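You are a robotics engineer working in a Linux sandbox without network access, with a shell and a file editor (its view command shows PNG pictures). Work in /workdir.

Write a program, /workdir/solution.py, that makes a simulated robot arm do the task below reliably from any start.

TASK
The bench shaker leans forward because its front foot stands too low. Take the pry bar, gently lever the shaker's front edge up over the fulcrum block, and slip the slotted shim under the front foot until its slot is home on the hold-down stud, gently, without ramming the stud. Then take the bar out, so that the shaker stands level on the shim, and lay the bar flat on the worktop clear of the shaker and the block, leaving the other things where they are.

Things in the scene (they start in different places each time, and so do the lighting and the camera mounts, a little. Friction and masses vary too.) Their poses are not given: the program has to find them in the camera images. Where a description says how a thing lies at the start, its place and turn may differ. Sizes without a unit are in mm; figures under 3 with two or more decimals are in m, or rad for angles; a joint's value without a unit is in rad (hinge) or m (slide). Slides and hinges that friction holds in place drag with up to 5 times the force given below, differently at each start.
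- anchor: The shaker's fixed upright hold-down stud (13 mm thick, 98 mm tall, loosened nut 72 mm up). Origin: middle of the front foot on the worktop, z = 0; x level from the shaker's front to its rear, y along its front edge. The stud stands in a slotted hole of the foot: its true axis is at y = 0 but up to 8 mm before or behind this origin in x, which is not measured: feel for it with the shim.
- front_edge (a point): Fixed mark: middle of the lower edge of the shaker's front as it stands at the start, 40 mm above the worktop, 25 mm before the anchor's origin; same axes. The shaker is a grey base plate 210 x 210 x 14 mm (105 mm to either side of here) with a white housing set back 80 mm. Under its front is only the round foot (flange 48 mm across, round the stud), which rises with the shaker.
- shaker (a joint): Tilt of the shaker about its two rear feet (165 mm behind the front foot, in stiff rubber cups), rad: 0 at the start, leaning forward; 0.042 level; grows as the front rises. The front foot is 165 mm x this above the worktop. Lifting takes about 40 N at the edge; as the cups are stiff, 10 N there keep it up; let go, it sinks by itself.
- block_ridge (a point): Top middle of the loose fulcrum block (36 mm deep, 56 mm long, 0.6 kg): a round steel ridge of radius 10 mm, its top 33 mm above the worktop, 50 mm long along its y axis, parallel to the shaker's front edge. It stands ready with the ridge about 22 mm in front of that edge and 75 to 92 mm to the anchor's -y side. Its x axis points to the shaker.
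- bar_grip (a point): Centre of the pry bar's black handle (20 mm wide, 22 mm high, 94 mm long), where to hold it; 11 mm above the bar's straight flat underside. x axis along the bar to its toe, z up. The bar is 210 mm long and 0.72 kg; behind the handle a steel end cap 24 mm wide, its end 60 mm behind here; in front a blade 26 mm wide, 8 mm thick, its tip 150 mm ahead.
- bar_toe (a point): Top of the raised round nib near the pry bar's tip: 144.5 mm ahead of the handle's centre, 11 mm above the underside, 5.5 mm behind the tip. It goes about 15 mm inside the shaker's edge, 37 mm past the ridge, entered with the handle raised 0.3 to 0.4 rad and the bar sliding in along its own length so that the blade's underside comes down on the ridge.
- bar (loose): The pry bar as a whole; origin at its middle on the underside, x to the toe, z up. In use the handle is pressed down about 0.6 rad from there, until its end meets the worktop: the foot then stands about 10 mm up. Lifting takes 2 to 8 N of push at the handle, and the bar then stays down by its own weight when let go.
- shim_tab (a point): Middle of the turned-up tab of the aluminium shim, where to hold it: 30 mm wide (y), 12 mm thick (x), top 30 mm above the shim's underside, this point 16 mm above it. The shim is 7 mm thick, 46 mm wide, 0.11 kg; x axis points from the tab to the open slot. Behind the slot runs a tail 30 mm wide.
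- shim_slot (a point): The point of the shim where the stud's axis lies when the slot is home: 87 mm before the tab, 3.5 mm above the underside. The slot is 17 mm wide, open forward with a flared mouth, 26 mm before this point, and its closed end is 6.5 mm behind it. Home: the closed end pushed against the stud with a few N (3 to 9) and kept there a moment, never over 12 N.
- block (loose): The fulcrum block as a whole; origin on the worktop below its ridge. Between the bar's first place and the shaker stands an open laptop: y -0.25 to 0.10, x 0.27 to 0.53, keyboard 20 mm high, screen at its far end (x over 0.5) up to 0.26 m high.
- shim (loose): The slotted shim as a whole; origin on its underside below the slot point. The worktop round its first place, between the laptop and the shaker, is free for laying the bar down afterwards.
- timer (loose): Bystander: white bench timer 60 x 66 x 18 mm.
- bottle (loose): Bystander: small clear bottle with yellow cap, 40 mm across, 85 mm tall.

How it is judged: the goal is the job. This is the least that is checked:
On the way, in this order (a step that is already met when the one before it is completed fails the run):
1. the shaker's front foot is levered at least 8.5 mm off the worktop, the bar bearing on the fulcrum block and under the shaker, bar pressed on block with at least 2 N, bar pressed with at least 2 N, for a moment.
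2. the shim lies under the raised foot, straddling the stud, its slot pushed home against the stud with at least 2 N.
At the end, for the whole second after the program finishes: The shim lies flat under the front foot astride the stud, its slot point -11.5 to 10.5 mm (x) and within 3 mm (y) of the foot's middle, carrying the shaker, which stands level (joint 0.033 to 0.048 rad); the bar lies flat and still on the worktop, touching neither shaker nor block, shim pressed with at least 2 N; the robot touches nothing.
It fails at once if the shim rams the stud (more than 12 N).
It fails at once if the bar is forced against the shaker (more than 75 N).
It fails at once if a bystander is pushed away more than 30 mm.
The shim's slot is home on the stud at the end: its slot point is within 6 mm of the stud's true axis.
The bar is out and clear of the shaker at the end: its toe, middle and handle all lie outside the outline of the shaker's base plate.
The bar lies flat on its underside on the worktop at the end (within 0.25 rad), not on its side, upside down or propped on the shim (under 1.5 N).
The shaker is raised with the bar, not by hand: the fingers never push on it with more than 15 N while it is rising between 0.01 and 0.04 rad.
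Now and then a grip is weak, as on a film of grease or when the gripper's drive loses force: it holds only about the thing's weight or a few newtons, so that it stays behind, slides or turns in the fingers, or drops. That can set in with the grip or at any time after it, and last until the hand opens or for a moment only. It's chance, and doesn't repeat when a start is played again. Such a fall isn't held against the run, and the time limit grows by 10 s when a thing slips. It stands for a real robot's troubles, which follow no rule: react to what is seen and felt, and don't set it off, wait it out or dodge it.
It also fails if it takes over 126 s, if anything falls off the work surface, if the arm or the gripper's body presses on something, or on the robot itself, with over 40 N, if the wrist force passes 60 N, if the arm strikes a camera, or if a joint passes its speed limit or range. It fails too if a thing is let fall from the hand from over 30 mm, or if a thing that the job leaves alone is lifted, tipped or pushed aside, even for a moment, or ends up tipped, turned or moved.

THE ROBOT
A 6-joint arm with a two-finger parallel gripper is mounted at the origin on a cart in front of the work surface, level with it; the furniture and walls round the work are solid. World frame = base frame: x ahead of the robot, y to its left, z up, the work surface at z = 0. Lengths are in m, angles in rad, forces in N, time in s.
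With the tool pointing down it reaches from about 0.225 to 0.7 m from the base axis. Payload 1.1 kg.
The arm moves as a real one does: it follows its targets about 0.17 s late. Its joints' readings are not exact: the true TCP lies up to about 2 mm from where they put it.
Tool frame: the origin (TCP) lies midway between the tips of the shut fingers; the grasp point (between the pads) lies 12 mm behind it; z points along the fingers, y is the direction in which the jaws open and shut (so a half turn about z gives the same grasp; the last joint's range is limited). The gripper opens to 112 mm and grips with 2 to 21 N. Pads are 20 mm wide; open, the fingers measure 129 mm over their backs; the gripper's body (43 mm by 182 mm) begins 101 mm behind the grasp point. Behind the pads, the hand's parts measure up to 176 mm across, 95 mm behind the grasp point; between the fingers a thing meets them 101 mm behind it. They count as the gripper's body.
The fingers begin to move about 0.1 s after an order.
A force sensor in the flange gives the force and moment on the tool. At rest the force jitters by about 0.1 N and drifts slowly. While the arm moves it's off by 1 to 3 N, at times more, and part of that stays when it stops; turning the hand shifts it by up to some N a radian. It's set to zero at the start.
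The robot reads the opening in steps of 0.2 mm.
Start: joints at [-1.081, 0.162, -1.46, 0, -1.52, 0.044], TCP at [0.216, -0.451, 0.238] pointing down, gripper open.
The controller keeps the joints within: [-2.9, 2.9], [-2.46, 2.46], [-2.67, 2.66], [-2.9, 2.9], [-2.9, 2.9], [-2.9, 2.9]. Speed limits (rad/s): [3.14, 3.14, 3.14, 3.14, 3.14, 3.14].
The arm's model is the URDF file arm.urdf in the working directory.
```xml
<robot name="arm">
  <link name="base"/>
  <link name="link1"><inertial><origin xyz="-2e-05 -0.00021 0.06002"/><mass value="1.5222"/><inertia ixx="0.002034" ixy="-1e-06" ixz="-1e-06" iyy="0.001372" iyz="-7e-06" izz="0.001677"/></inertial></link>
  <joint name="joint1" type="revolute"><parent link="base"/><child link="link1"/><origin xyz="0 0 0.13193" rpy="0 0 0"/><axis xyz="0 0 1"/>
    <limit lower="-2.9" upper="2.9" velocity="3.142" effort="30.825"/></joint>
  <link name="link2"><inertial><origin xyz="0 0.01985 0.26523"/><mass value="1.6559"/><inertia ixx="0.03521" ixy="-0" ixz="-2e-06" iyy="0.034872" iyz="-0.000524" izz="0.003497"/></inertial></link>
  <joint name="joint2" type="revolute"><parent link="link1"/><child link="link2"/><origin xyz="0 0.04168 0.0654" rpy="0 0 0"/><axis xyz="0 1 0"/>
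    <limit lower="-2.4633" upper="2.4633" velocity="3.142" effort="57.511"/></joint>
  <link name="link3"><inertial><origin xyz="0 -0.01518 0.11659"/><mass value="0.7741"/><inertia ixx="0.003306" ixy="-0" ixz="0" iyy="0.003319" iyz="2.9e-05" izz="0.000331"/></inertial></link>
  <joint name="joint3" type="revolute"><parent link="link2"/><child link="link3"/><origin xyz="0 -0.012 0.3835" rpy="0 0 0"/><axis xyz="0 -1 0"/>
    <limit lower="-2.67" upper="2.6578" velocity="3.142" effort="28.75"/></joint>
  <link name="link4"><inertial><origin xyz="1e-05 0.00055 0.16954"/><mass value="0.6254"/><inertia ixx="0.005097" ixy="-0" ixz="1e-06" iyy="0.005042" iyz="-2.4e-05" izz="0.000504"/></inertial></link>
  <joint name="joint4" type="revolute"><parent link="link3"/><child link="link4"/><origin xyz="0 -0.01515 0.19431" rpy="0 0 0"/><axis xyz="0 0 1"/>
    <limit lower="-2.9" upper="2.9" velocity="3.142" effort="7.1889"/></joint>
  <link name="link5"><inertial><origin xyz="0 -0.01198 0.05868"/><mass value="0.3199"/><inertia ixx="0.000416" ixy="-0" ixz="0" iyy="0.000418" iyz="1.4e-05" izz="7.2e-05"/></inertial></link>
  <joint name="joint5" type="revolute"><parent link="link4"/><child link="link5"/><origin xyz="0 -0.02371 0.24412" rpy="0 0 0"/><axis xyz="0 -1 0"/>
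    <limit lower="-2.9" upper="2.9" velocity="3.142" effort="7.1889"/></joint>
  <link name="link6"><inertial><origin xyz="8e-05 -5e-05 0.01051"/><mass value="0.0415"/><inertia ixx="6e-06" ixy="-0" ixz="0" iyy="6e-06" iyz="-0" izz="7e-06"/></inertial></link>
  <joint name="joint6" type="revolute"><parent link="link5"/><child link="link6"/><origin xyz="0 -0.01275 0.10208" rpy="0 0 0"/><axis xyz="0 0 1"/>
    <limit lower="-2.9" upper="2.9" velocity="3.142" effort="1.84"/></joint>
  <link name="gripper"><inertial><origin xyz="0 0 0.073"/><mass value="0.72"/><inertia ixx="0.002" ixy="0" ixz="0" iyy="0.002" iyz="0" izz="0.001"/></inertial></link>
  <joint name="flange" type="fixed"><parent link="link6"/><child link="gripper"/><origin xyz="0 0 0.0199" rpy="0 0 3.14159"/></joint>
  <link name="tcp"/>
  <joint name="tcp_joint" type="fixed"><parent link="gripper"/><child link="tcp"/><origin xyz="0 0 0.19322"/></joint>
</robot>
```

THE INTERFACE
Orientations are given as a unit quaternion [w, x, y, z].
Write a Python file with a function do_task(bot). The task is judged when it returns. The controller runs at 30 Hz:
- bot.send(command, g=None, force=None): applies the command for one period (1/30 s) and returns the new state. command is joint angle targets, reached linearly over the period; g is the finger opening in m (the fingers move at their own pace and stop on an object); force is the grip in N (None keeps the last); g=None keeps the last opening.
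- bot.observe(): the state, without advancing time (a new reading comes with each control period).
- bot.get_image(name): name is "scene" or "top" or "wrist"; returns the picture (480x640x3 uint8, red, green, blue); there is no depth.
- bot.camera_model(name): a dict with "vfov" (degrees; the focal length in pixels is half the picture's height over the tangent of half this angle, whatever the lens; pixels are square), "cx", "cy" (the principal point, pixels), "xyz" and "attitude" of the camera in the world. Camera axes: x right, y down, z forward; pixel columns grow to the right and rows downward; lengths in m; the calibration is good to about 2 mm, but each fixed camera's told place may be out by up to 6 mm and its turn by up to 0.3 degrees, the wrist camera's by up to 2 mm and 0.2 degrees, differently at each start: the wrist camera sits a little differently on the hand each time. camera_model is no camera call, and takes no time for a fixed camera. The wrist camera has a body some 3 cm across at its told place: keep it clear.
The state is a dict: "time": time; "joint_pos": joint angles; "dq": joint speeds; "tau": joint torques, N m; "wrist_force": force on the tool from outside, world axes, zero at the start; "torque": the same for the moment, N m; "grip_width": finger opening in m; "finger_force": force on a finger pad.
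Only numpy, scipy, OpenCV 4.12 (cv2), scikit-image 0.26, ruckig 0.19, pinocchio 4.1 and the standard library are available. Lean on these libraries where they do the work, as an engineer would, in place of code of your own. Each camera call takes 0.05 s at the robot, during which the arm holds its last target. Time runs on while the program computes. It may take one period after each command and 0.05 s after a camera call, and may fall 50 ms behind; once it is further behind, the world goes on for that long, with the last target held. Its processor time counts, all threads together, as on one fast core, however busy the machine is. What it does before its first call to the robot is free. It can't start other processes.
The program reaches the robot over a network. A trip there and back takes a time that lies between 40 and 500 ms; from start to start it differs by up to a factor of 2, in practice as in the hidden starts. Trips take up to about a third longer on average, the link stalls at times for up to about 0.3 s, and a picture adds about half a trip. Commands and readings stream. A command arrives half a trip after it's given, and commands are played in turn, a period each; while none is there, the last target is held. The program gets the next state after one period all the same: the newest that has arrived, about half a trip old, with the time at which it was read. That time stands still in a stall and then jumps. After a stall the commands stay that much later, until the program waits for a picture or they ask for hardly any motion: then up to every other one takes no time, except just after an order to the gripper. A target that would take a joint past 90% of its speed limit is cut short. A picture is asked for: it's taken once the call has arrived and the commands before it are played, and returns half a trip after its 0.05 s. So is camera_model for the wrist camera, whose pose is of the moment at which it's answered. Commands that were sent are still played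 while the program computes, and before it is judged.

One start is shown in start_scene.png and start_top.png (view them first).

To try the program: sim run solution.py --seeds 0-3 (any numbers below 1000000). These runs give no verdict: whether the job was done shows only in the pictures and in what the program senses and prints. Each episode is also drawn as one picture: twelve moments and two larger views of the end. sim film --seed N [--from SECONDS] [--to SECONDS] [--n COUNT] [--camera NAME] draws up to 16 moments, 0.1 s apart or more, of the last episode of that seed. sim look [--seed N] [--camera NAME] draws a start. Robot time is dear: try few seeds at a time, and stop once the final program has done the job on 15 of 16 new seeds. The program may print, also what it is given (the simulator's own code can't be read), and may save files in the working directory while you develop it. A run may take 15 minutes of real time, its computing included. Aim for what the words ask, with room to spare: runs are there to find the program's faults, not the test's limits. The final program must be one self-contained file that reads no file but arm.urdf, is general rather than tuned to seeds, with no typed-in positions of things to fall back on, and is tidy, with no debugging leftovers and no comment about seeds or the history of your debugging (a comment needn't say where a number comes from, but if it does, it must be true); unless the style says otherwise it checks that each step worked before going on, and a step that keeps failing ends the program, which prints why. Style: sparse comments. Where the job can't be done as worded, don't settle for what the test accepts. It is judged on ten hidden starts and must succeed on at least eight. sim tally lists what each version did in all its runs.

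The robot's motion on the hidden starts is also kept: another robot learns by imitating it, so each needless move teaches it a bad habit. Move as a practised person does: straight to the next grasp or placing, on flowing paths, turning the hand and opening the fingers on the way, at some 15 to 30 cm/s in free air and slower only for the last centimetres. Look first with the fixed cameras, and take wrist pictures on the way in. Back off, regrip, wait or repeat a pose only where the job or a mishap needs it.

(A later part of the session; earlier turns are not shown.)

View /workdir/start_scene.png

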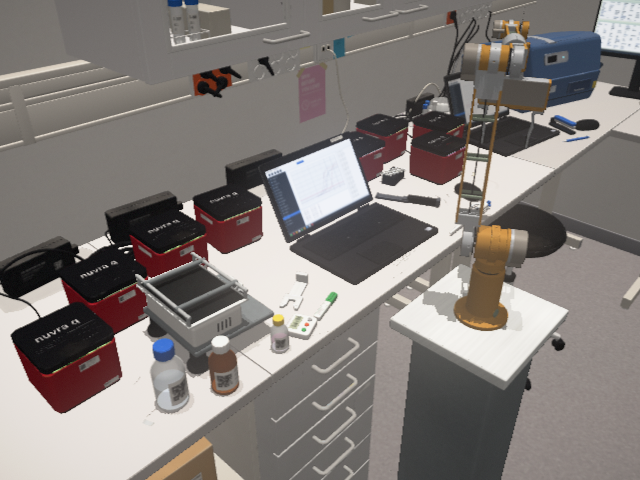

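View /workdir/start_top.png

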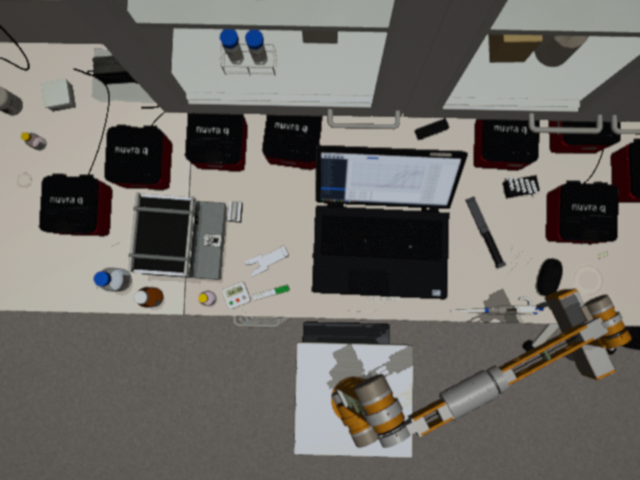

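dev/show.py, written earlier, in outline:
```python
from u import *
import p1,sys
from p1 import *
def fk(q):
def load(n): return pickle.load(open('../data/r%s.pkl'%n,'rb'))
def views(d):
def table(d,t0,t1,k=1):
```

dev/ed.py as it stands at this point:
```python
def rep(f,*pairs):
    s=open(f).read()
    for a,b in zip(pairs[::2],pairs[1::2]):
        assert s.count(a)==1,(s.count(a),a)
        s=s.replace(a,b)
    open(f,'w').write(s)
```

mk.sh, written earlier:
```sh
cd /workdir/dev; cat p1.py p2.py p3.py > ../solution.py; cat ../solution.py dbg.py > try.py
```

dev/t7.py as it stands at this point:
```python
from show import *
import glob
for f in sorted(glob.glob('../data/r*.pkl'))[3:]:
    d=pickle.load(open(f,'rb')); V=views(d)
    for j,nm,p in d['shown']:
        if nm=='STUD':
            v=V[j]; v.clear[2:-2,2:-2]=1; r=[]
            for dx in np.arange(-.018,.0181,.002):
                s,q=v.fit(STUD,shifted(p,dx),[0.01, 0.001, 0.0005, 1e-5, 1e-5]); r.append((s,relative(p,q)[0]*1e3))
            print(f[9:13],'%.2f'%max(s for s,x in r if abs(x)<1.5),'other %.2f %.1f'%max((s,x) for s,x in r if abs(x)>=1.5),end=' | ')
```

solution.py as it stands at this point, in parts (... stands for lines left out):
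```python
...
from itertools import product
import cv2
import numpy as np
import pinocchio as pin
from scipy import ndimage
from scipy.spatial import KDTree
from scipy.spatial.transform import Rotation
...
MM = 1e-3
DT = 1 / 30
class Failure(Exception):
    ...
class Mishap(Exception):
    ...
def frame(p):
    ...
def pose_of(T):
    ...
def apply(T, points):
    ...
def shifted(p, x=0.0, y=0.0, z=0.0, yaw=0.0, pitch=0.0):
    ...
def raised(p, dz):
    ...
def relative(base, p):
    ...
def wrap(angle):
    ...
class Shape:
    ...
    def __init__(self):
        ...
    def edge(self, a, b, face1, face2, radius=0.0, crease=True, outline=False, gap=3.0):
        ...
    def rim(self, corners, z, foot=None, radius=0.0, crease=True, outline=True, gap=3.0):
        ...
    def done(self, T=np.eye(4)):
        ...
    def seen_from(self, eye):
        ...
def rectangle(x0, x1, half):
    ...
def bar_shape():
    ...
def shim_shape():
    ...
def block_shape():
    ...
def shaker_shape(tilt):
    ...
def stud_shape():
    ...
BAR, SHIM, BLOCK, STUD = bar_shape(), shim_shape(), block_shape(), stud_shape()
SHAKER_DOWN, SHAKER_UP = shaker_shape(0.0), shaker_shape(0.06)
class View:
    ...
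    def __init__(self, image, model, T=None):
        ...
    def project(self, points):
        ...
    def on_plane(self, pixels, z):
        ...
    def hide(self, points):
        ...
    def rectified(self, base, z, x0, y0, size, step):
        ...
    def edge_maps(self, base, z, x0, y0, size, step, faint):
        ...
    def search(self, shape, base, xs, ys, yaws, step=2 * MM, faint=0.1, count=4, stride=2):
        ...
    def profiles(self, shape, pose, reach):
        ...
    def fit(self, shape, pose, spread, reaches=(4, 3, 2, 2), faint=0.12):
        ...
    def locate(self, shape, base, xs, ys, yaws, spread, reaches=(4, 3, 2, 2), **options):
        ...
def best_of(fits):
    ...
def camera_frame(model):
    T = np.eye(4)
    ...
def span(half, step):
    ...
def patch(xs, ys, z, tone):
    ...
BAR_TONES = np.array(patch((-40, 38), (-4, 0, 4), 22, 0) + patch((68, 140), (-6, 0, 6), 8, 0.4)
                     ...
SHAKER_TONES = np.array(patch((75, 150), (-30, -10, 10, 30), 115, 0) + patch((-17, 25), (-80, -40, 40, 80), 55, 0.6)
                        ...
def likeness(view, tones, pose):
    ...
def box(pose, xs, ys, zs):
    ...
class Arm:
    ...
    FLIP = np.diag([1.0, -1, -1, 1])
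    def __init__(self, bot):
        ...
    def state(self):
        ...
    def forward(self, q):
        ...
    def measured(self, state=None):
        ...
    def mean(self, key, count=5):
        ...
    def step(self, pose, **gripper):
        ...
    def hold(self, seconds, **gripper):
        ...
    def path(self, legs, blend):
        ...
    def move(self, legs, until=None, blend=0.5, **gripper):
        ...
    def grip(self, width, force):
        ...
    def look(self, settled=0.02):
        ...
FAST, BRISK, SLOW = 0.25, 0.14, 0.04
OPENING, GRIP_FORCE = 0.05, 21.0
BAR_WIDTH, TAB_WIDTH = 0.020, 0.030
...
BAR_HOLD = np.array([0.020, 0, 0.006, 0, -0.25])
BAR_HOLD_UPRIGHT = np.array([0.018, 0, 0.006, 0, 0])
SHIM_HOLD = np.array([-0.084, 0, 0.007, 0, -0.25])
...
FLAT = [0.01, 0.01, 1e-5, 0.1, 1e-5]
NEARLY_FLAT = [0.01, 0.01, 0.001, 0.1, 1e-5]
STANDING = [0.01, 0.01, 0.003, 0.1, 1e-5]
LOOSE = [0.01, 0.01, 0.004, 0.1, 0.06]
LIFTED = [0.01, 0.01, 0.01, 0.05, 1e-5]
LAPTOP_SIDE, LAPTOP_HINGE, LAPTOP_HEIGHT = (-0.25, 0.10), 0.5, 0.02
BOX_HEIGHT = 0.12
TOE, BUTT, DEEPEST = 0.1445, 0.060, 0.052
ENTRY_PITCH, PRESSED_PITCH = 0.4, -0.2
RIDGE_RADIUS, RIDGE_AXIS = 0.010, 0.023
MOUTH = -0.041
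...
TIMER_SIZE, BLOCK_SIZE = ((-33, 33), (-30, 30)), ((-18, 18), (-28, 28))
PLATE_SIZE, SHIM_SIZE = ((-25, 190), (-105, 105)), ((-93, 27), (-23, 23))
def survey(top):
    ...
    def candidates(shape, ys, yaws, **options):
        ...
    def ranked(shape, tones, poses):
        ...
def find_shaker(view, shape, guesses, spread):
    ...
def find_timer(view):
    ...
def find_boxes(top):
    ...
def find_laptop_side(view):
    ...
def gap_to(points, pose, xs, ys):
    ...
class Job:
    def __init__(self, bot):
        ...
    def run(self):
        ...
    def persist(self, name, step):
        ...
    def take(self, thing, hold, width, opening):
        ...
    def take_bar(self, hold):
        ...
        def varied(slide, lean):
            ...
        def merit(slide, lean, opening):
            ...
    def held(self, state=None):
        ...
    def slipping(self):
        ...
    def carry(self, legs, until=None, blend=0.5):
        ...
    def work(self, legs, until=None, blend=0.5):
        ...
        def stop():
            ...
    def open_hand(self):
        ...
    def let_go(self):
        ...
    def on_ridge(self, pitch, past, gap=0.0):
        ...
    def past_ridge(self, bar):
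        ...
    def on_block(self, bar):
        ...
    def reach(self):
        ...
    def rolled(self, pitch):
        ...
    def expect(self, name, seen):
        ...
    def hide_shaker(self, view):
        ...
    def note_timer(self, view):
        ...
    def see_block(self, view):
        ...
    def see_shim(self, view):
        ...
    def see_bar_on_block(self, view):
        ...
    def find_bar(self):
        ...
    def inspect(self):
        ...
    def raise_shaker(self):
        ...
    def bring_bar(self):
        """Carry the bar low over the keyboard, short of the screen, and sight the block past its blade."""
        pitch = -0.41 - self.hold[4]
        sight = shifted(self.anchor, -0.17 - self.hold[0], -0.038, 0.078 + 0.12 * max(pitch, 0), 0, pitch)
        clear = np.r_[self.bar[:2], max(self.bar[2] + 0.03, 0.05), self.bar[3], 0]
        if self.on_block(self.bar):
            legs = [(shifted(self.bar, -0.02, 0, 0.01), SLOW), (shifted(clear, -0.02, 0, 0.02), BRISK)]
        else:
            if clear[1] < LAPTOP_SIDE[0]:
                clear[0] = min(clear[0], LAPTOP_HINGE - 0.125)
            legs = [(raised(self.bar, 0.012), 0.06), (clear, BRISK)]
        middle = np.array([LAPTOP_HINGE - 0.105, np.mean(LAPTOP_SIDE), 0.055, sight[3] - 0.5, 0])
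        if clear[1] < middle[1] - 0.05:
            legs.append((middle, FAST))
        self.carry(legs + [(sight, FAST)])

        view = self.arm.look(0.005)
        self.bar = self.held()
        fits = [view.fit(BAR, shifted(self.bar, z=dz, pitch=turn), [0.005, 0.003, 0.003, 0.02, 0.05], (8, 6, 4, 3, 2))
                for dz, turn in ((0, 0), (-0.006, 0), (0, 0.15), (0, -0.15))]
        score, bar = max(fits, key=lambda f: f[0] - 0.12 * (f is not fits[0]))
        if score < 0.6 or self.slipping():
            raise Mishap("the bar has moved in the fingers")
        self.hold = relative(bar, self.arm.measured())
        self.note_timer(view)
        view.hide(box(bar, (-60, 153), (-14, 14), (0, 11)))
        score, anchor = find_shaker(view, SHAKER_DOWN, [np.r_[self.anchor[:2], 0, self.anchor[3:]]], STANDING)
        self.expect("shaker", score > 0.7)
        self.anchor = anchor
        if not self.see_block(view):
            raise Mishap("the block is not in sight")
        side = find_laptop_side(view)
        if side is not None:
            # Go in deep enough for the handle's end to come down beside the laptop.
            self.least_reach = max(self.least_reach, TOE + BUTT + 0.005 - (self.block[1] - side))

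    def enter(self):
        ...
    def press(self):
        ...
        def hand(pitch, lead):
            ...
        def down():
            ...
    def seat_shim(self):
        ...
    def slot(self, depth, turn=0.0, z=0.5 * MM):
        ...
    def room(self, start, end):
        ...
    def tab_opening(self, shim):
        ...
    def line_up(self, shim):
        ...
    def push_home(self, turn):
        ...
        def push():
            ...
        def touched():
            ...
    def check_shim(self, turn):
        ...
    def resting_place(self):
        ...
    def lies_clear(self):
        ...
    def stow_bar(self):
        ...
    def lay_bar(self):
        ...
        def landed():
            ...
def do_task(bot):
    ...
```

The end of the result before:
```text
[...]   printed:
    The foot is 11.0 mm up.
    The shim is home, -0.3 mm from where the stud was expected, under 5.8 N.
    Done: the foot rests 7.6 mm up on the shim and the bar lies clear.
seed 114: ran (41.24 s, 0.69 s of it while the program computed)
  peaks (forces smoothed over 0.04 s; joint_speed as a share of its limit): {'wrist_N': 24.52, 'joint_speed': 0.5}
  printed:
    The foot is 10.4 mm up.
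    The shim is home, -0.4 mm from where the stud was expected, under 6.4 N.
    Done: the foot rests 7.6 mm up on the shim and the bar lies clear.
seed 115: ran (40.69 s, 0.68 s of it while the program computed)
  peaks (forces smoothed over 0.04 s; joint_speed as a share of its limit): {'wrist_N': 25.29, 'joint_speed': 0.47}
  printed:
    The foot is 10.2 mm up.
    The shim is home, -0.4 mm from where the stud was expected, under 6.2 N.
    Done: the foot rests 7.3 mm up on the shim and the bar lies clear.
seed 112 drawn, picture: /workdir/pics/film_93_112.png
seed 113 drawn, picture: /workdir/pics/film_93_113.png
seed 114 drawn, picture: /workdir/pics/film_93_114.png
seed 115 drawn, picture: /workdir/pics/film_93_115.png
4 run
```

```bash
cd /workdir; sim run dev/try.py --seeds 113 | tee /tmp/o | grep -v drawn; cd dev; p=$(grep -o 'data/r[0-9]*' /tmp/o | cut -c7-); python3 show.py $p; python3 - $p <<'E'
from show import *
d=load(sys.argv[1]); F=np.array([np.linalg.norm(s['wrist_force']) for q,s in d['log']]); t=d['log'][F.argmax()][1]['time']; table(d,t-2.5,t+1,3)
E
```

View /workdir/pics/a.png

```text
seed 113: ran (45.71 s, 0.94 s of it while the program computed)
  peaks (forces smoothed over 0.04 s; joint_speed as a share of its limit): {'wrist_N': 25.79, 'joint_speed': 0.49}
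  printed:
    The foot is 11.5 mm up.
    The shim is home, -0.3 mm from where the stud was expected, under 5.8 N.
    31.1 s, laying the bar down: the grip gave way
    Done: the foot rests 7.3 mm up on the shim and the bar lies clear.
    data/r5131.pkl hold=[ 0.02   0.     0.006 -0.    -0.25 ] reach=44.0 timer=[[2.0, 151.0, -2756.0], [4.0, 151.0, -2754.0]] stud=2.1 turn=0.0 home=[-0.2141 -0.7904 -3.4755]
    1bar:0.97 2bar:0.92 2shak:0.95 2bloc:0.87 3shak:0.90 3stud:0.80 3shim:0.85 4shim:0.90 5bar:0.86 5shim:0.84 6bloc:0.51 6bar:0.93 7shak:0.93 7stud:0.83 7bar:0.91
1 run
find_bar 0.5
  v1 BAR 0.97 [ 0.3831 -0.328  -0.0005  0.0485  0.    ] rel [-0.0048 -0.0081 -0.0005  0.0073  0.    ]
take 2.7
bring_bar 4.7
  v2 BAR 0.92 [ 0.463   0.135   0.0776  1.5295 -0.1649] rel [-0.0002 -0.0009 -0.0003 -0.0007 -0.0055]
  v2 BAR 0.82 [ 0.4629  0.1348  0.0766  1.5294 -0.1433] rel [-0.0006 -0.0008  0.0048 -0.0008  0.0161]
  v2 BAR 0.79 [ 0.4631  0.1315  0.0826  1.5342 -0.0472] rel [-0.0036 -0.0012  0.0048  0.0041 -0.0378]
  v2 BAR 0.88 [ 0.4628  0.1347  0.0754  1.5275 -0.1913] rel [-0.0012 -0.0008 -0.0022 -0.0025  0.1181]
  v2 SHAKER_DOWN 0.95 [ 0.4309  0.3291  0.      1.5889 -0.    ] rel [ 0.0015  0.001   0.      0.0587 -0.    ]
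  v2 BLOCK 0.87 [ 0.5154  0.2875  0.0003  1.5505 -0.    ] rel [-0.0431 -0.0838  0.0003 -0.0383  0.    ]
enter 8.2
press 10.5
open_hand 14.7
  -> press True
inspect 14.8
  v3 SHAKER_UP 0.90 [0.4315 0.3298 0.0016 1.5863 0.    ] rel [ 0.0007 -0.0006  0.0026 -0.0026  0.    ]
  v3 STUD 0.80 [0.4307 0.3301 0.     1.5863 0.    ] rel [0.0003 0.0007 0.     0.     0.    ]
  -> inspect 0.011472616463284744
  timer [ 0.0017  0.1511 -0.     -2.7557  0.    ]
  v3 SHIM 0.85 [ 0.3762  0.2601 -0.0005  2.0741  0.    ] rel [-0.0688  0.0563 -0.0005  0.4879  0.    ]
take 16.9
line_up 19.3
  v4 SHIM 0.90 [ 0.4295  0.2919 -0.0001  1.6161  0.0054] rel [ 0.0021  0.0004 -0.001   0.0255  0.0042]
  -> line_up 0.0
push_home 21.0
  -> push_home 0.0
open_hand 25.7
check_shim 25.9
  v5 BAR 0.86 [ 0.5168  0.1858  0.0125  1.5695 -0.1995] rel [-0.0012 -0.0034 -0.0001  0.0186  0.0004]
  v5 SHIM 0.84 [ 0.4333  0.3283  0.0001  1.5917 -0.    ] rel [-0.0018 -0.0018  0.      0.0055 -0.    ]
resting_place 27.6
  -> resting_place [0.4239 0.1697 0.     0.1863 0.    ]
take 27.6
let_go 31.1
open_hand 31.4
find_bar 32.1
  v6 BLOCK 0.51 [ 0.5154  0.2868 -0.0001  1.5545  0.    ] rel [-0.0443 -0.0833 -0.0001 -0.0318  0.    ]
  v6 BAR 0.90 [ 0.5183  0.1871  0.013   1.5868 -0.1709] rel [ 0.0088 -0.0045 -0.      0.0316  0.029 ]
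  v6 BAR 0.73 [ 0.5189  0.1831  0.0241  1.5948 -0.0087] rel [ 0.0051 -0.0052 -0.0037  0.0402  0.0413]
  v6 BAR 0.61 [0.5206 0.1807 0.0412 1.6083 0.1081] rel [ 0.0013 -0.0069 -0.0025  0.0535  0.0083]
  v6 BAR 0.83 [ 0.5182  0.1857  0.0074  1.5869 -0.0977] rel [ 0.0019 -0.0019  0.0074  0.0125 -0.0977]
  v6 BAR 0.85 [ 0.5184  0.1844  0.0138  1.5896 -0.056 ] rel [ 0.0007 -0.0021  0.0038  0.0151 -0.056 ]
  v6 BAR 0.79 [ 0.5186  0.1838  0.0193  1.5921 -0.0336] rel [-0.     -0.0023 -0.0007  0.0177 -0.0336]
  v6 BAR 0.93 [ 0.5184  0.1877  0.0144  1.5867 -0.1652] rel [ 0.0008 -0.      0.0013 -0.      0.0058]
  v6 BAR 0.93 [ 0.5184  0.1877  0.0146  1.5867 -0.1664] rel [ 0.0001 -0.      0.0002 -0.0001 -0.0012]
  v6 BAR 0.93 [ 0.5184  0.1877  0.0146  1.5867 -0.1668] rel [ 0.     -0.      0.     -0.     -0.0004]
resting_place 33.7
  -> resting_place [0.4239 0.1697 0.     0.1863 0.    ]
take 33.7
open_hand 41.2
inspect 41.3
  v7 SHAKER_UP 0.93 [ 0.4316  0.3281 -0.003   1.5865 -0.    ] rel [-0.0017 -0.0001 -0.002   0.0002 -0.    ]
  v7 STUD 0.83 [ 0.4312  0.3302  0.      1.5865 -0.    ] rel [ 0.0021  0.0004  0.     -0.      0.    ]
  -> inspect 0.007290187125933384
  timer [ 0.0035  0.1509 -0.     -2.7535 -0.    ]
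  v7 BAR 0.91 [ 0.4261  0.1704 -0.0006  0.1931 -0.0108] rel [ 0.0023  0.0003 -0.0006  0.0068 -0.0108]
12.13 [ 510.88  205.90   43.60 1548.80 -140.15] [ -2.65  -1.26 -11.82] [-4.04 -2.90 -2.02] [ 0.16  0.02 -0.28] 19.8 21.0
12.23 [ 510.91  205.95   43.18 1550.00 -151.57] [ -2.98  -1.59 -14.36] [-3.27 -3.63  1.38] [-0.01  0.03 -0.35] 19.8 21.0
12.32 [ 511.02  205.93   42.73 1550.98 -158.16] [ -3.19  -1.75 -16.90] [-5.31 -4.43  7.58] [-0.06  0.36 -0.31] 19.8 21.0
12.40 [ 511.19  205.94   42.42 1551.99 -161.06] [ -3.37  -1.80 -19.59] [-6.24 -5.05 11.03] [-0.08  0.64 -0.25] 19.8 21.0
12.53 [ 511.97  205.94   41.40 1557.80 -164.36] [ -4.14  -1.75 -21.57] [-6.17 -5.49 14.12] [ 0.19  0.86 -0.11] 19.8 21.0
12.63 [ 512.66  205.94   40.73 1561.48 -166.12] [ -4.83  -1.58 -23.89] [-6.70 -5.97 15.39] [ 0.27  0.99 -0.00] 19.8 21.0
12.72 [ 513.41  205.93   39.66 1562.92 -166.99] [ -5.63  -1.36 -25.54] [-7.35 -5.93 17.16] [0.28 1.01 0.06] 19.8 21.1
12.83 [ 514.33  205.87   37.60 1563.92 -167.58] [ -6.76  -1.26 -25.32] [-7.66 -5.64 18.08] [0.30 1.00 0.17] 20.0 21.1
12.92 [ 514.83  205.71   35.69 1563.97 -167.82] [ -7.62  -1.23 -24.54] [-8.17 -6.21 18.30] [0.29 1.05 0.20] 20.0 21.1
13.03 [ 515.18  205.30   32.73 1563.25 -167.91] [ -8.35  -0.97 -22.60] [-7.90 -5.87 18.27] [0.31 1.06 0.20] 20.0 21.1
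13.12 [ 515.22  204.95   30.08 1562.31 -167.82] [ -8.76  -0.78 -20.97] [-6.91 -5.83 18.00] [0.32 1.02 0.19] 20.0 21.1
13.23 [ 515.14  204.73   28.00 1562.02 -167.59] [ -9.07  -0.71 -19.91] [-7.00 -6.01 17.32] [0.27 0.96 0.18] 20.0 21.1
13.32 [ 515.09  204.63   26.98 1561.93 -167.59] [ -9.39  -0.77 -19.91] [-7.38 -6.61 17.61] [0.25 0.91 0.17] 20.0 21.1
13.43 [ 515.01  204.57   25.88 1561.80 -167.72] [ -9.69  -0.85 -19.84] [-6.64 -6.53 17.58] [0.26 0.83 0.15] 20.0 21.1
13.53 [ 514.91  204.50   24.91 1561.55 -167.87] [ -9.97  -0.94 -19.88] [-6.78 -6.33 17.20] [0.23 0.78 0.11] 20.0 21.1
13.62 [ 514.84  204.45   24.04 1561.37 -168.04] [-10.29  -1.04 -20.04] [-6.38 -6.21 17.43] [0.26 0.73 0.11] 20.0 21.1
13.72 [ 514.74  204.39   23.02 1561.04 -168.27] [-10.57  -1.13 -20.03] [-6.10 -6.11 17.29] [0.27 0.69 0.09] 20.0 21.1
13.82 [ 514.64  204.36   22.06 1561.00 -168.48] [-10.85  -1.25 -20.10] [-6.38 -6.34 17.63] [0.29 0.61 0.08] 20.0 21.1
13.93 [ 514.57  204.33   21.13 1560.57 -168.74] [-11.15  -1.38 -20.19] [-5.00 -5.99 17.10] [0.30 0.56 0.05] 20.0 21.1
14.03 [ 514.48  204.30   20.08 1560.19 -169.03] [-11.44  -1.50 -20.17] [-5.38 -5.95 16.17] [0.32 0.49 0.02] 20.0 21.1
14.13 [ 514.48  204.29   19.88 1560.05 -169.43] [-11.82  -1.64 -20.98] [-6.04 -6.20 19.95] [0.36 0.69 0.06] 20.0 21.1
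14.20 [ 514.50  204.28   19.82 1560.35 -169.60] [-12.21  -1.79 -21.94] [-6.80 -6.46 21.85] [0.34 0.81 0.08] 20.0 21.1
14.33 [ 514.55  204.30   19.80 1560.40 -170.22] [-12.45  -1.88 -22.45] [-7.39 -6.42 23.22] [0.33 0.97 0.11] 20.0 21.1
14.43 [ 514.55  204.30   19.80 1560.11 -170.88] [-10.50  -1.09 -17.90] [-7.48 -6.98 23.24] [0.33 0.96 0.09] 20.0 21.2
14.53 [ 514.57  204.30   19.80 1560.06 -171.41] [-6.74  0.43 -9.08] [-8.12 -7.20 23.89] [0.31 1.14 0.10] 20.0 21.2
14.63 [ 514.61  204.31   19.79 1560.24 -171.64] [-4.39  1.38 -3.48] [-9.04 -7.24 25.15] [0.27 1.26 0.12] 20.0 21.2
14.70 [ 514.60  204.32   19.78 1560.24 -171.66] [-4.16  1.47 -2.98] [-8.74 -7.69 24.98] [0.28 1.26 0.13] 20.0 21.2
14.83 [ 514.44  204.26   20.04 1560.73 -169.20] [-4.01  1.52 -3.24] [-4.30 -5.34 11.50] [0.17 0.28 0.01] 20.0 21.1
14.93 [ 513.53  203.99   20.47 1556.36 -166.75] [-3.10  1.79 -3.25] [-3.67 -4.17  4.17] [ 0.16 -0.01 -0.22] 19.8 20.9
15.03 [ 513.05  203.80   19.78 1548.25 -164.26] [-2.62  1.98  0.48] [-2.63 -3.83  0.02] [-0.07 -0.07 -0.25] 22.1 0.0
15.13 [ 508.87  203.00   17.01 1549.95 -159.54] [ 1.57  2.78 11.10] [-3.38 -4.10 -0.31] [-0.09  0.01 -0.25] 33.3 0.0
15.22 [ 508.70  203.58   16.30 1550.58 -158.85] [ 1.73  2.20 23.97] [-3.44 -4.12 -0.48] [-0.09  0.01 -0.25] 45.2 0.0
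15.32 [ 509.00  204.37   17.07 1551.29 -158.68] [ 0.97  1.44 36.97] [-3.31 -3.62 -0.86] [-0.09  0.01 -0.24] 49.4 0.0
15.43 [ 508.45  204.72   20.26 1551.92 -157.51] [-2.57  1.30 46.98] [-3.53 -4.22 -0.40] [-0.11  0.03 -0.26] 49.9 0.0
15.53 [ 508.90  205.18   28.68 1552.29 -157.87] [-14.65   1.44  50.29] [-3.09 -4.97 -1.03] [-0.09  0.04 -0.26] 50.1 0.0
15.61 [ 509.57  205.59   39.42 1552.50 -158.82] [-34.44   2.00  49.81] [-2.61 -4.27  0.20] [-0.09  0.03 -0.24] 50.1 0.0
```

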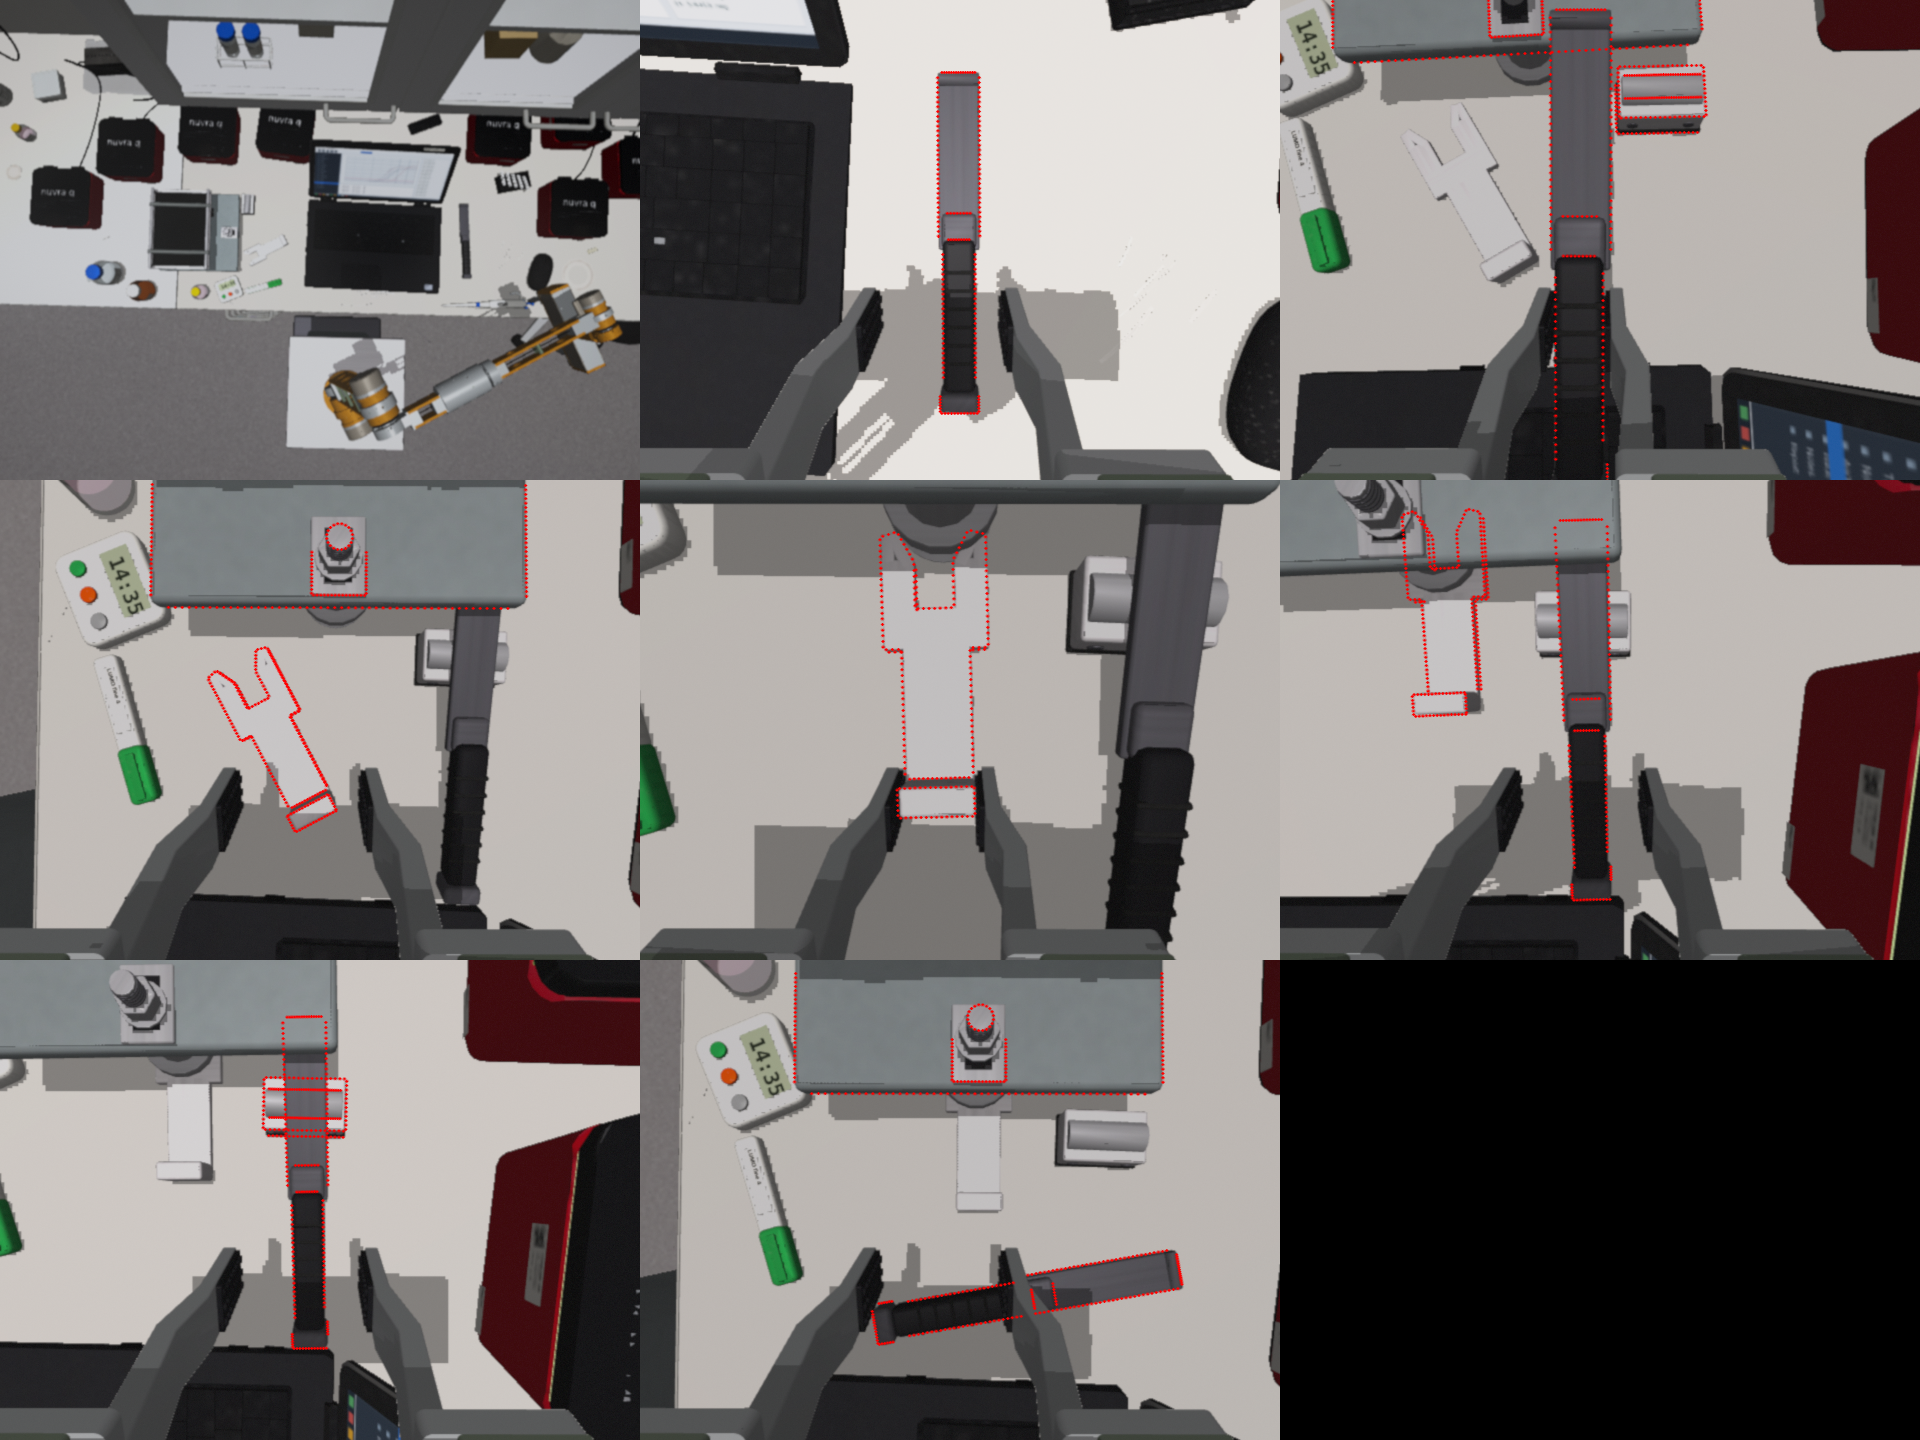

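```bash
cd /workdir/dev; python3 - <<'E'
from ed import rep
rep('p3.py','TOE + BUTT + 0.005','TOE + BUTT + 0.008')
E
sh mk.sh; cd ..; sim run solution.py --seeds 116-119
```

```text
seed 116: ran (41.28 s, 0.68 s of it while the program computed)
  peaks (forces smoothed over 0.04 s; joint_speed as a share of its limit): {'wrist_N': 24.38, 'joint_speed': 0.39}
  printed:
    The foot is 10.0 mm up.
    The shim is home, -0.8 mm from where the stud was expected, under 6.2 N.
    Done: the foot rests 7.2 mm up on the shim and the bar lies clear.
seed 117: ran (38.02 s, 0.68 s of it while the program computed)
  peaks (forces smoothed over 0.04 s; joint_speed as a share of its limit): {'wrist_N': 23.91, 'joint_speed': 0.48}
  printed:
    The foot is 10.3 mm up.
    The shim is home, -0.4 mm from where the stud was expected, under 6.3 N.
    Done: the foot rests 7.3 mm up on the shim and the bar lies clear.
seed 118: ran (40.44 s, 0.69 s of it while the program computed)
  peaks (forces smoothed over 0.04 s; joint_speed as a share of its limit): {'wrist_N': 27.08, 'joint_speed': 0.39}
  printed:
    The foot is 10.2 mm up.
    The shim is home, +0.0 mm from where the stud was expected, under 6.1 N.
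    Done: the foot rests 7.2 mm up on the shim and the bar lies clear.
seed 119: ran (44.27 s, 1.08 s of it while the program computed)
  peaks (forces smoothed over 0.04 s; joint_speed as a share of its limit): {'wrist_N': 24.2, 'joint_speed': 0.33}
  printed:
    The foot is 11.1 mm up.
    18.5 s, seating the shim: the shim is not in sight
    20.2 s, seating the shim: the shim is not in sight
    The shim is home, -0.9 mm from where the stud was expected, under 5.8 N.
    Done: the foot rests 7.9 mm up on the shim and the bar lies clear.
seed 116 drawn, picture: /workdir/pics/film_98_116.png
seed 117 drawn, picture: /workdir/pics/film_98_117.png
seed 118 drawn, picture: /workdir/pics/film_98_118.png
seed 119 drawn, picture: /workdir/pics/film_98_119.png
4 run
```

View /workdir/pics/film_98_119.png

```bash
cd /workdir; sim run dev/try.py --seeds 119 | tee /tmp/o | grep -v drawn; cd dev; p=$(grep -o 'data/r[0-9]*' /tmp/o | cut -c7-); python3 show.py $p | grep -i 'shim\|inspect'
```

View /workdir/pics/a.png

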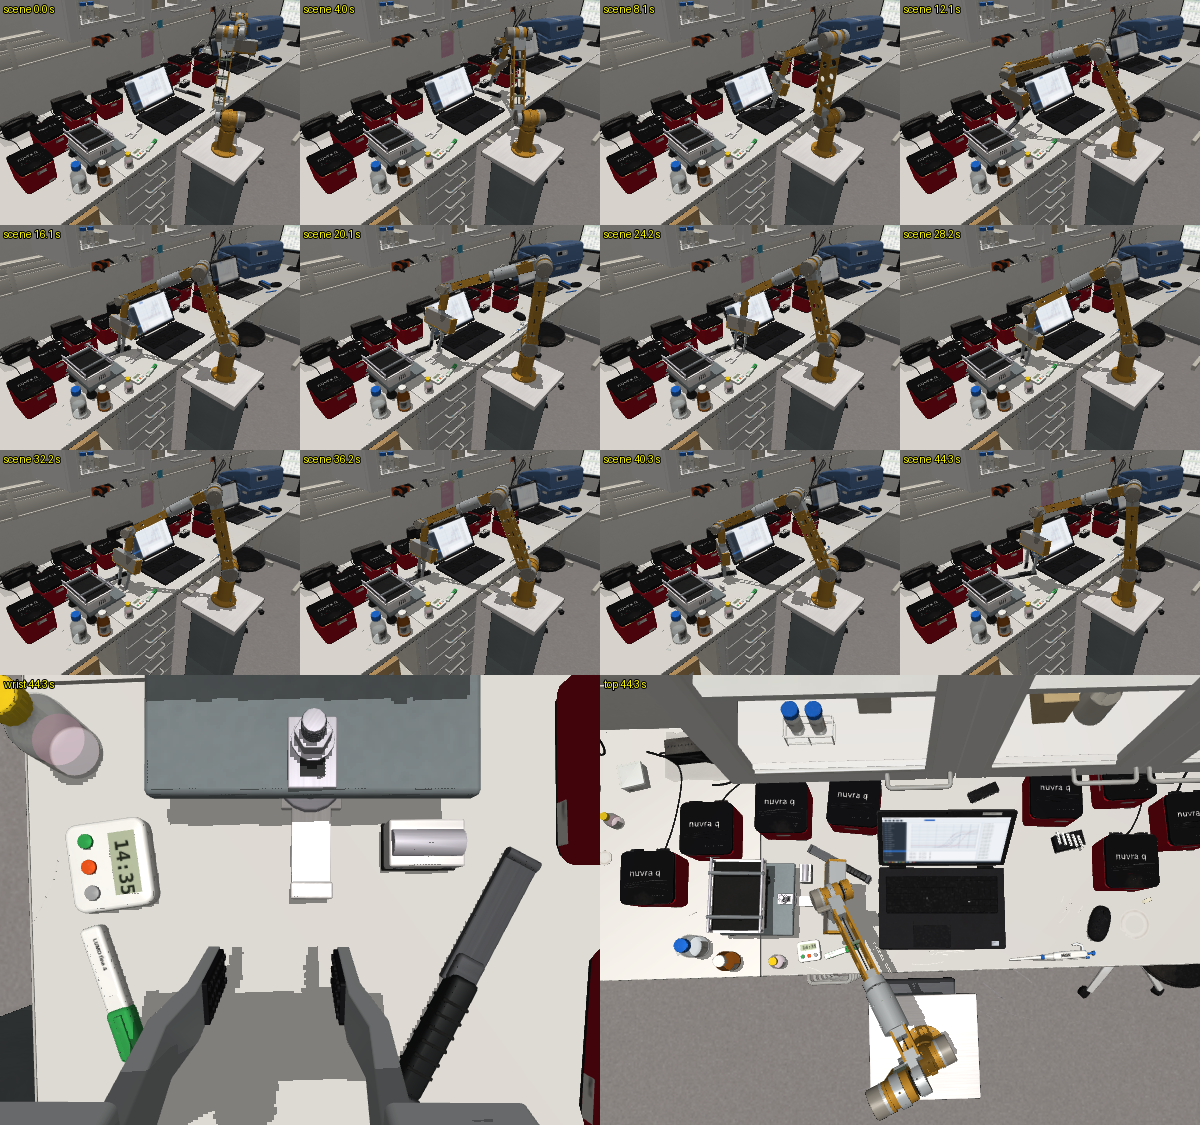

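```text
seed 119: ran (44.2 s, 1.11 s of it while the program computed)
  peaks (forces smoothed over 0.04 s; joint_speed as a share of its limit): {'wrist_N': 24.23, 'joint_speed': 0.33}
  printed:
    The foot is 11.1 mm up.
    18.5 s, seating the shim: the shim is not in sight
    20.2 s, seating the shim: the shim is not in sight
    The shim is home, -0.9 mm from where the stud was expected, under 5.7 N.
    Done: the foot rests 7.9 mm up on the shim and the bar lies clear.
    data/r5288.pkl hold=[ 0.02   0.     0.006 -0.    -0.25 ] reach=40.4 timer=[[-63.0, 146.0, -3001.0], [-62.0, 147.0, -2998.0], [-63.0, 146.0, -2992.0], [-61.0, 146.0, -2995.0]] stud=7.1 turn=0.0 home=[-0.8447 -1.154  -2.7407]
    1bar:0.95 2bar:0.92 2shak:0.97 2bloc:0.91 3shak:0.88 3stud:0.92 3shim:0.34 4shak:0.89 4stud:0.89 4shim:0.32 5shak:0.88 5stud:0.90 5shim:0.81 6shim:0.88 7bar:0.88 7shim:0.69 8shak:0.93 8stud:0.94 8bar:0.81
1 run
inspect 16.2
  -> inspect 0.011076212524469017
  v3 SHIM 0.34 [ 0.298   0.386  -0.0012  1.6743 -0.    ] rel [-0.0022  0.1441 -0.0001  0.137  -0.    ]
inspect 18.5
  -> inspect 0.011877683968208508
  v4 SHIM 0.32 [ 0.3006  0.3753 -0.0013  1.6791  0.    ] rel [-0.0128  0.1411 -0.0002  0.1399  0.    ]
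inspect 20.2
  -> inspect 0.011081702324668931
  v5 SHIM 0.81 [ 0.4357  0.2404 -0.0013  1.7904  0.    ] rel [-0.1438  0.0013 -0.0002  0.2511  0.    ]
  v6 SHIM 0.88 [ 0.4385  0.3491 -0.0009  1.5639  0.007 ] rel [ 0.0007 -0.001  -0.0003  0.0225  0.0057]
check_shim 31.4
  v7 SHIM 0.69 [ 0.4412  0.3881 -0.0015  1.5564  0.    ] rel [-0.0016  0.0004 -0.0003  0.017  -0.    ]
inspect 40.1
  -> inspect 0.007919531786925772
```

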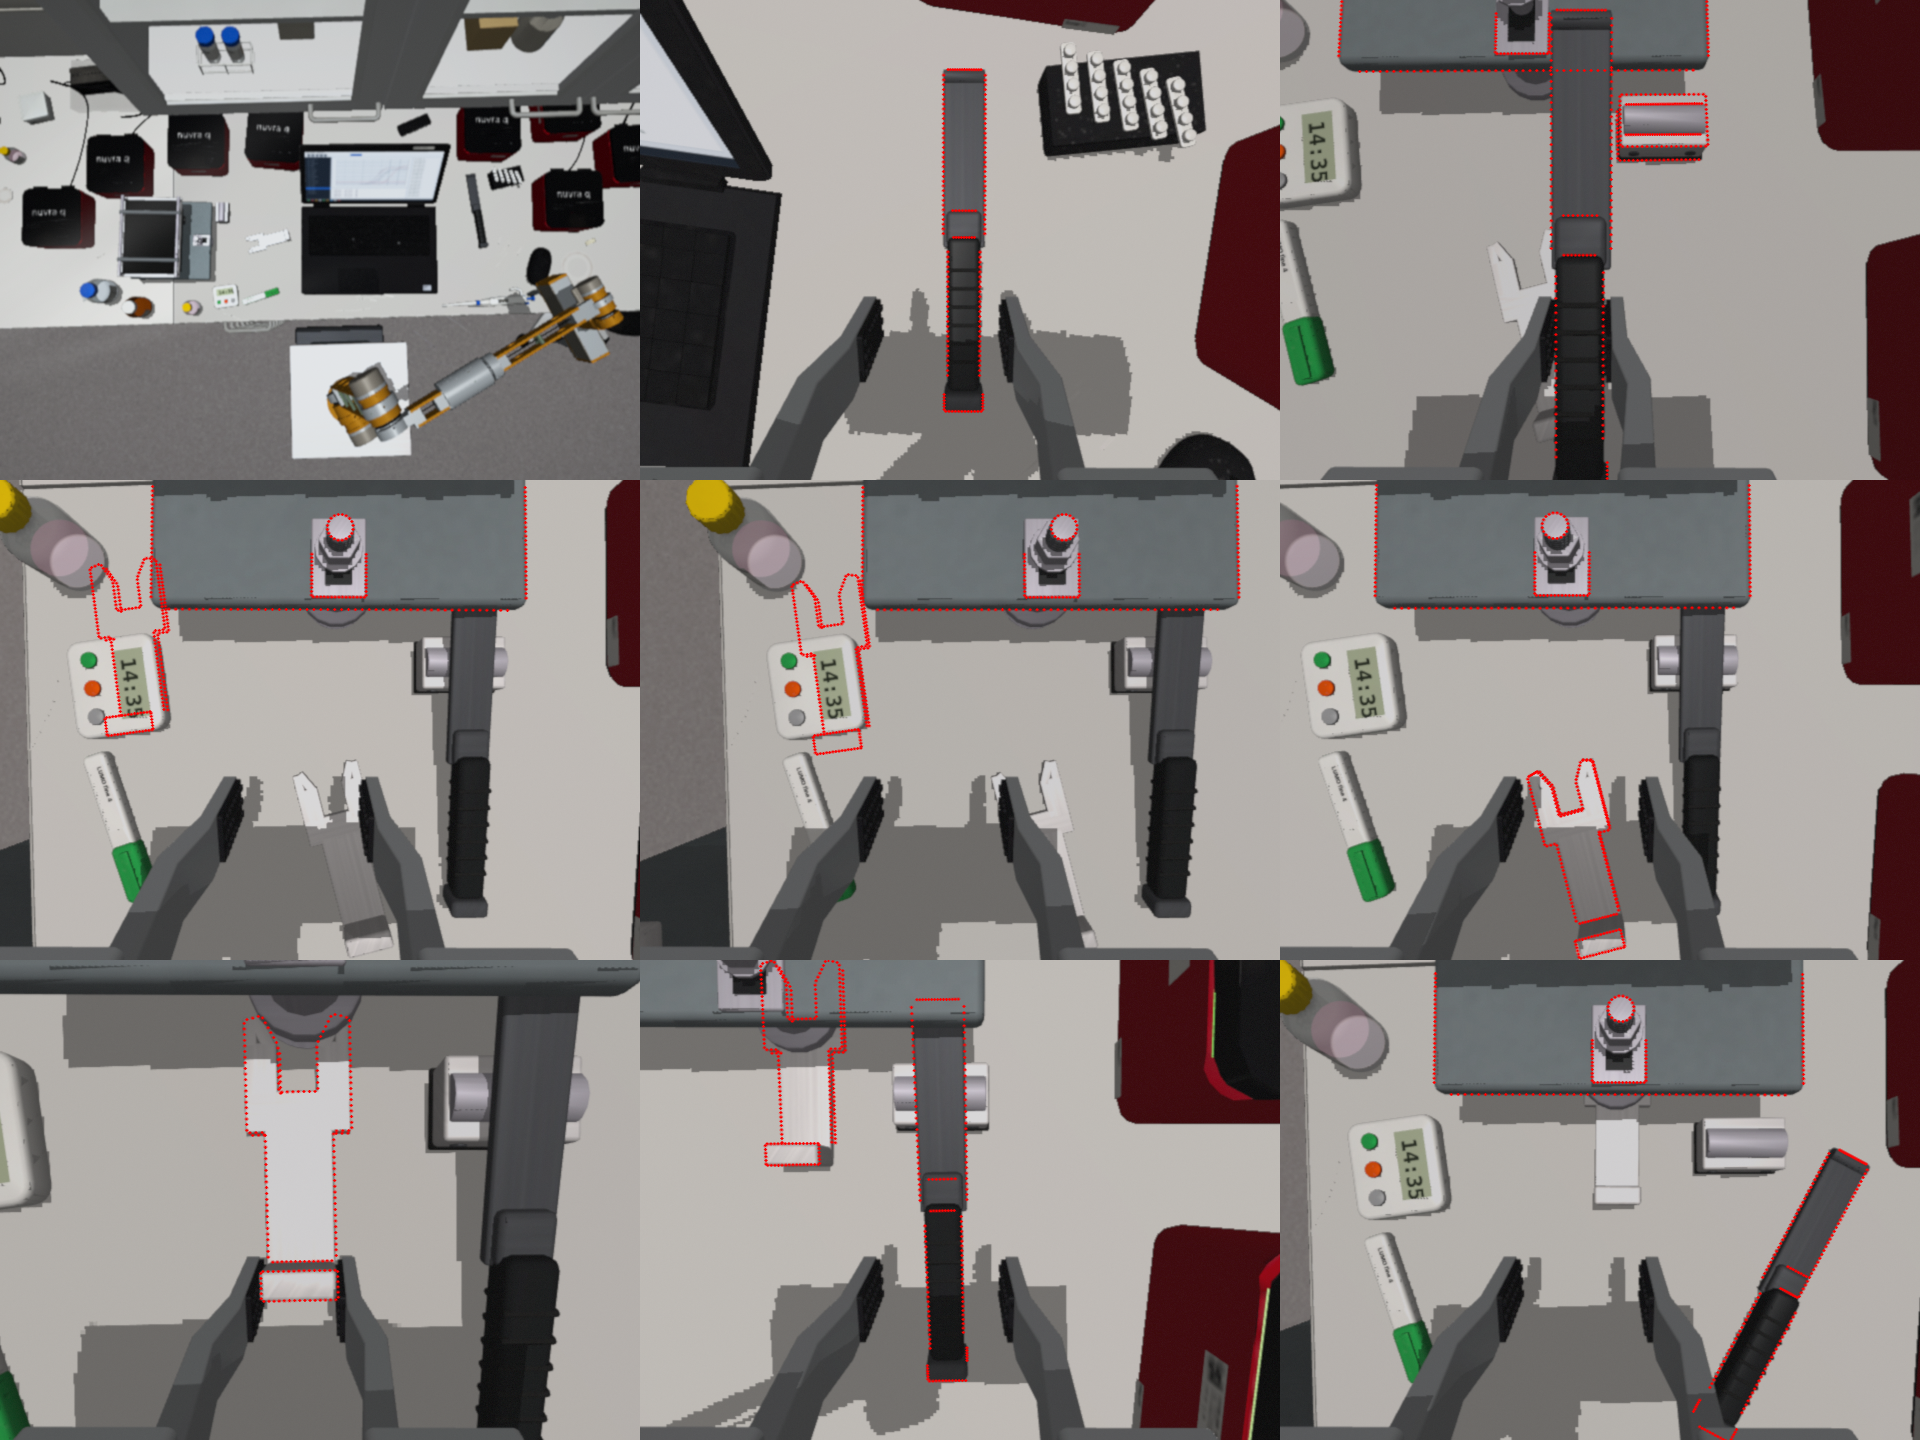

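```bash
cd /workdir/dev; cat > t14.py <<'E'
from show import *
import glob,time
sys.path.insert(0,'..'); import solution as S
from multiprocessing import Pool
C=[]
for f in sorted(glob.glob('../data/r*.pkl'))[3:]:
    d=pickle.load(open(f,'rb')); V=views(d)
    up={j:p for j,n,p in d['shown'] if n=='SHAKER_UP'}; dn=[p for j,n,p in d['shown'] if n=='SHAKER_DOWN']
    for j,n,p in d['shown']:
        if n=='SHIM' and j in up and dn:
            if f[9:13]=='5288': p=np.array([0.4357,0.2404,-0.0013,1.7904,0])
            C.append((f[9:13],j,d['views'][j],np.r_[up[j][:2],dn[-1][2],up[j][3:]],p))
def run(cfg):
    hide,count,faint,stride=cfg; bad=[]; sc=[]; t=time.time()
    for n,j,(im,m,T,c,h),A,p in C:
        v=S.View(im,m,T); v.clear=c.copy(); tm=S.find_timer(v)
        if hide and tm is not None: v.hide(S.box(tm,(-35,35),(-32,32),(0,19)))
        s,q=v.locate(S.SHIM,A,(-0.2,0.03),(-0.05,0.16),span(1.2,0.04),S.NEARLY_FLAT,faint=faint,count=count,stride=stride)
        e=relative(p,q)
        if np.hypot(*e[:2])>.002 or s<.5: bad.append('%s/%d %.2f %.0f'%(n,j,s,1e3*np.hypot(*e[:2])))
        else: sc.append(s)
    return cfg,len(C),'%.2f %.3fs'%(min(sc),(time.time()-t)/len(C)),bad
with Pool(4) as P:
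    for r in P.map(run,[(0,10,.08,2),(1,10,.08,2),(1,24,.08,2),(1,10,.05,2),(1,24,.05,2),(1,24,.08,1),(0,24,.05,1),(1,24,.05,1)]): print(r)
E
python3 t14.py
```

```text
((0, 10, 0.08, 2), 36, '0.69 0.072s', ['5288/3 0.34 200', '5288/4 0.32 191'])
((1, 10, 0.08, 2), 36, '0.69 0.072s', ['4797/3 0.87 3', '5288/4 0.24 142'])
((1, 24, 0.08, 2), 36, '0.69 0.115s', ['3524/5 0.79 2', '4797/3 0.87 3', '5288/4 0.24 142'])
((1, 10, 0.05, 2), 36, '0.69 0.071s', ['4797/3 0.87 3', '5288/4 0.21 142'])
((1, 24, 0.05, 2), 36, '0.69 0.115s', ['3524/5 0.79 2', '4797/3 0.87 3', '5288/4 0.22 140'])
((1, 24, 0.08, 1), 36, '0.69 0.136s', ['3524/5 0.79 2', '4797/3 0.87 3', '5288/4 0.22 140'])
((0, 24, 0.05, 1), 36, '0.69 0.138s', ['3524/5 0.79 2', '4797/3 0.87 3', '5288/4 0.33 170'])
((1, 24, 0.05, 1), 36, '0.69 0.134s', ['3524/5 0.79 2', '4797/3 0.87 3', '5288/4 0.22 140'])
```

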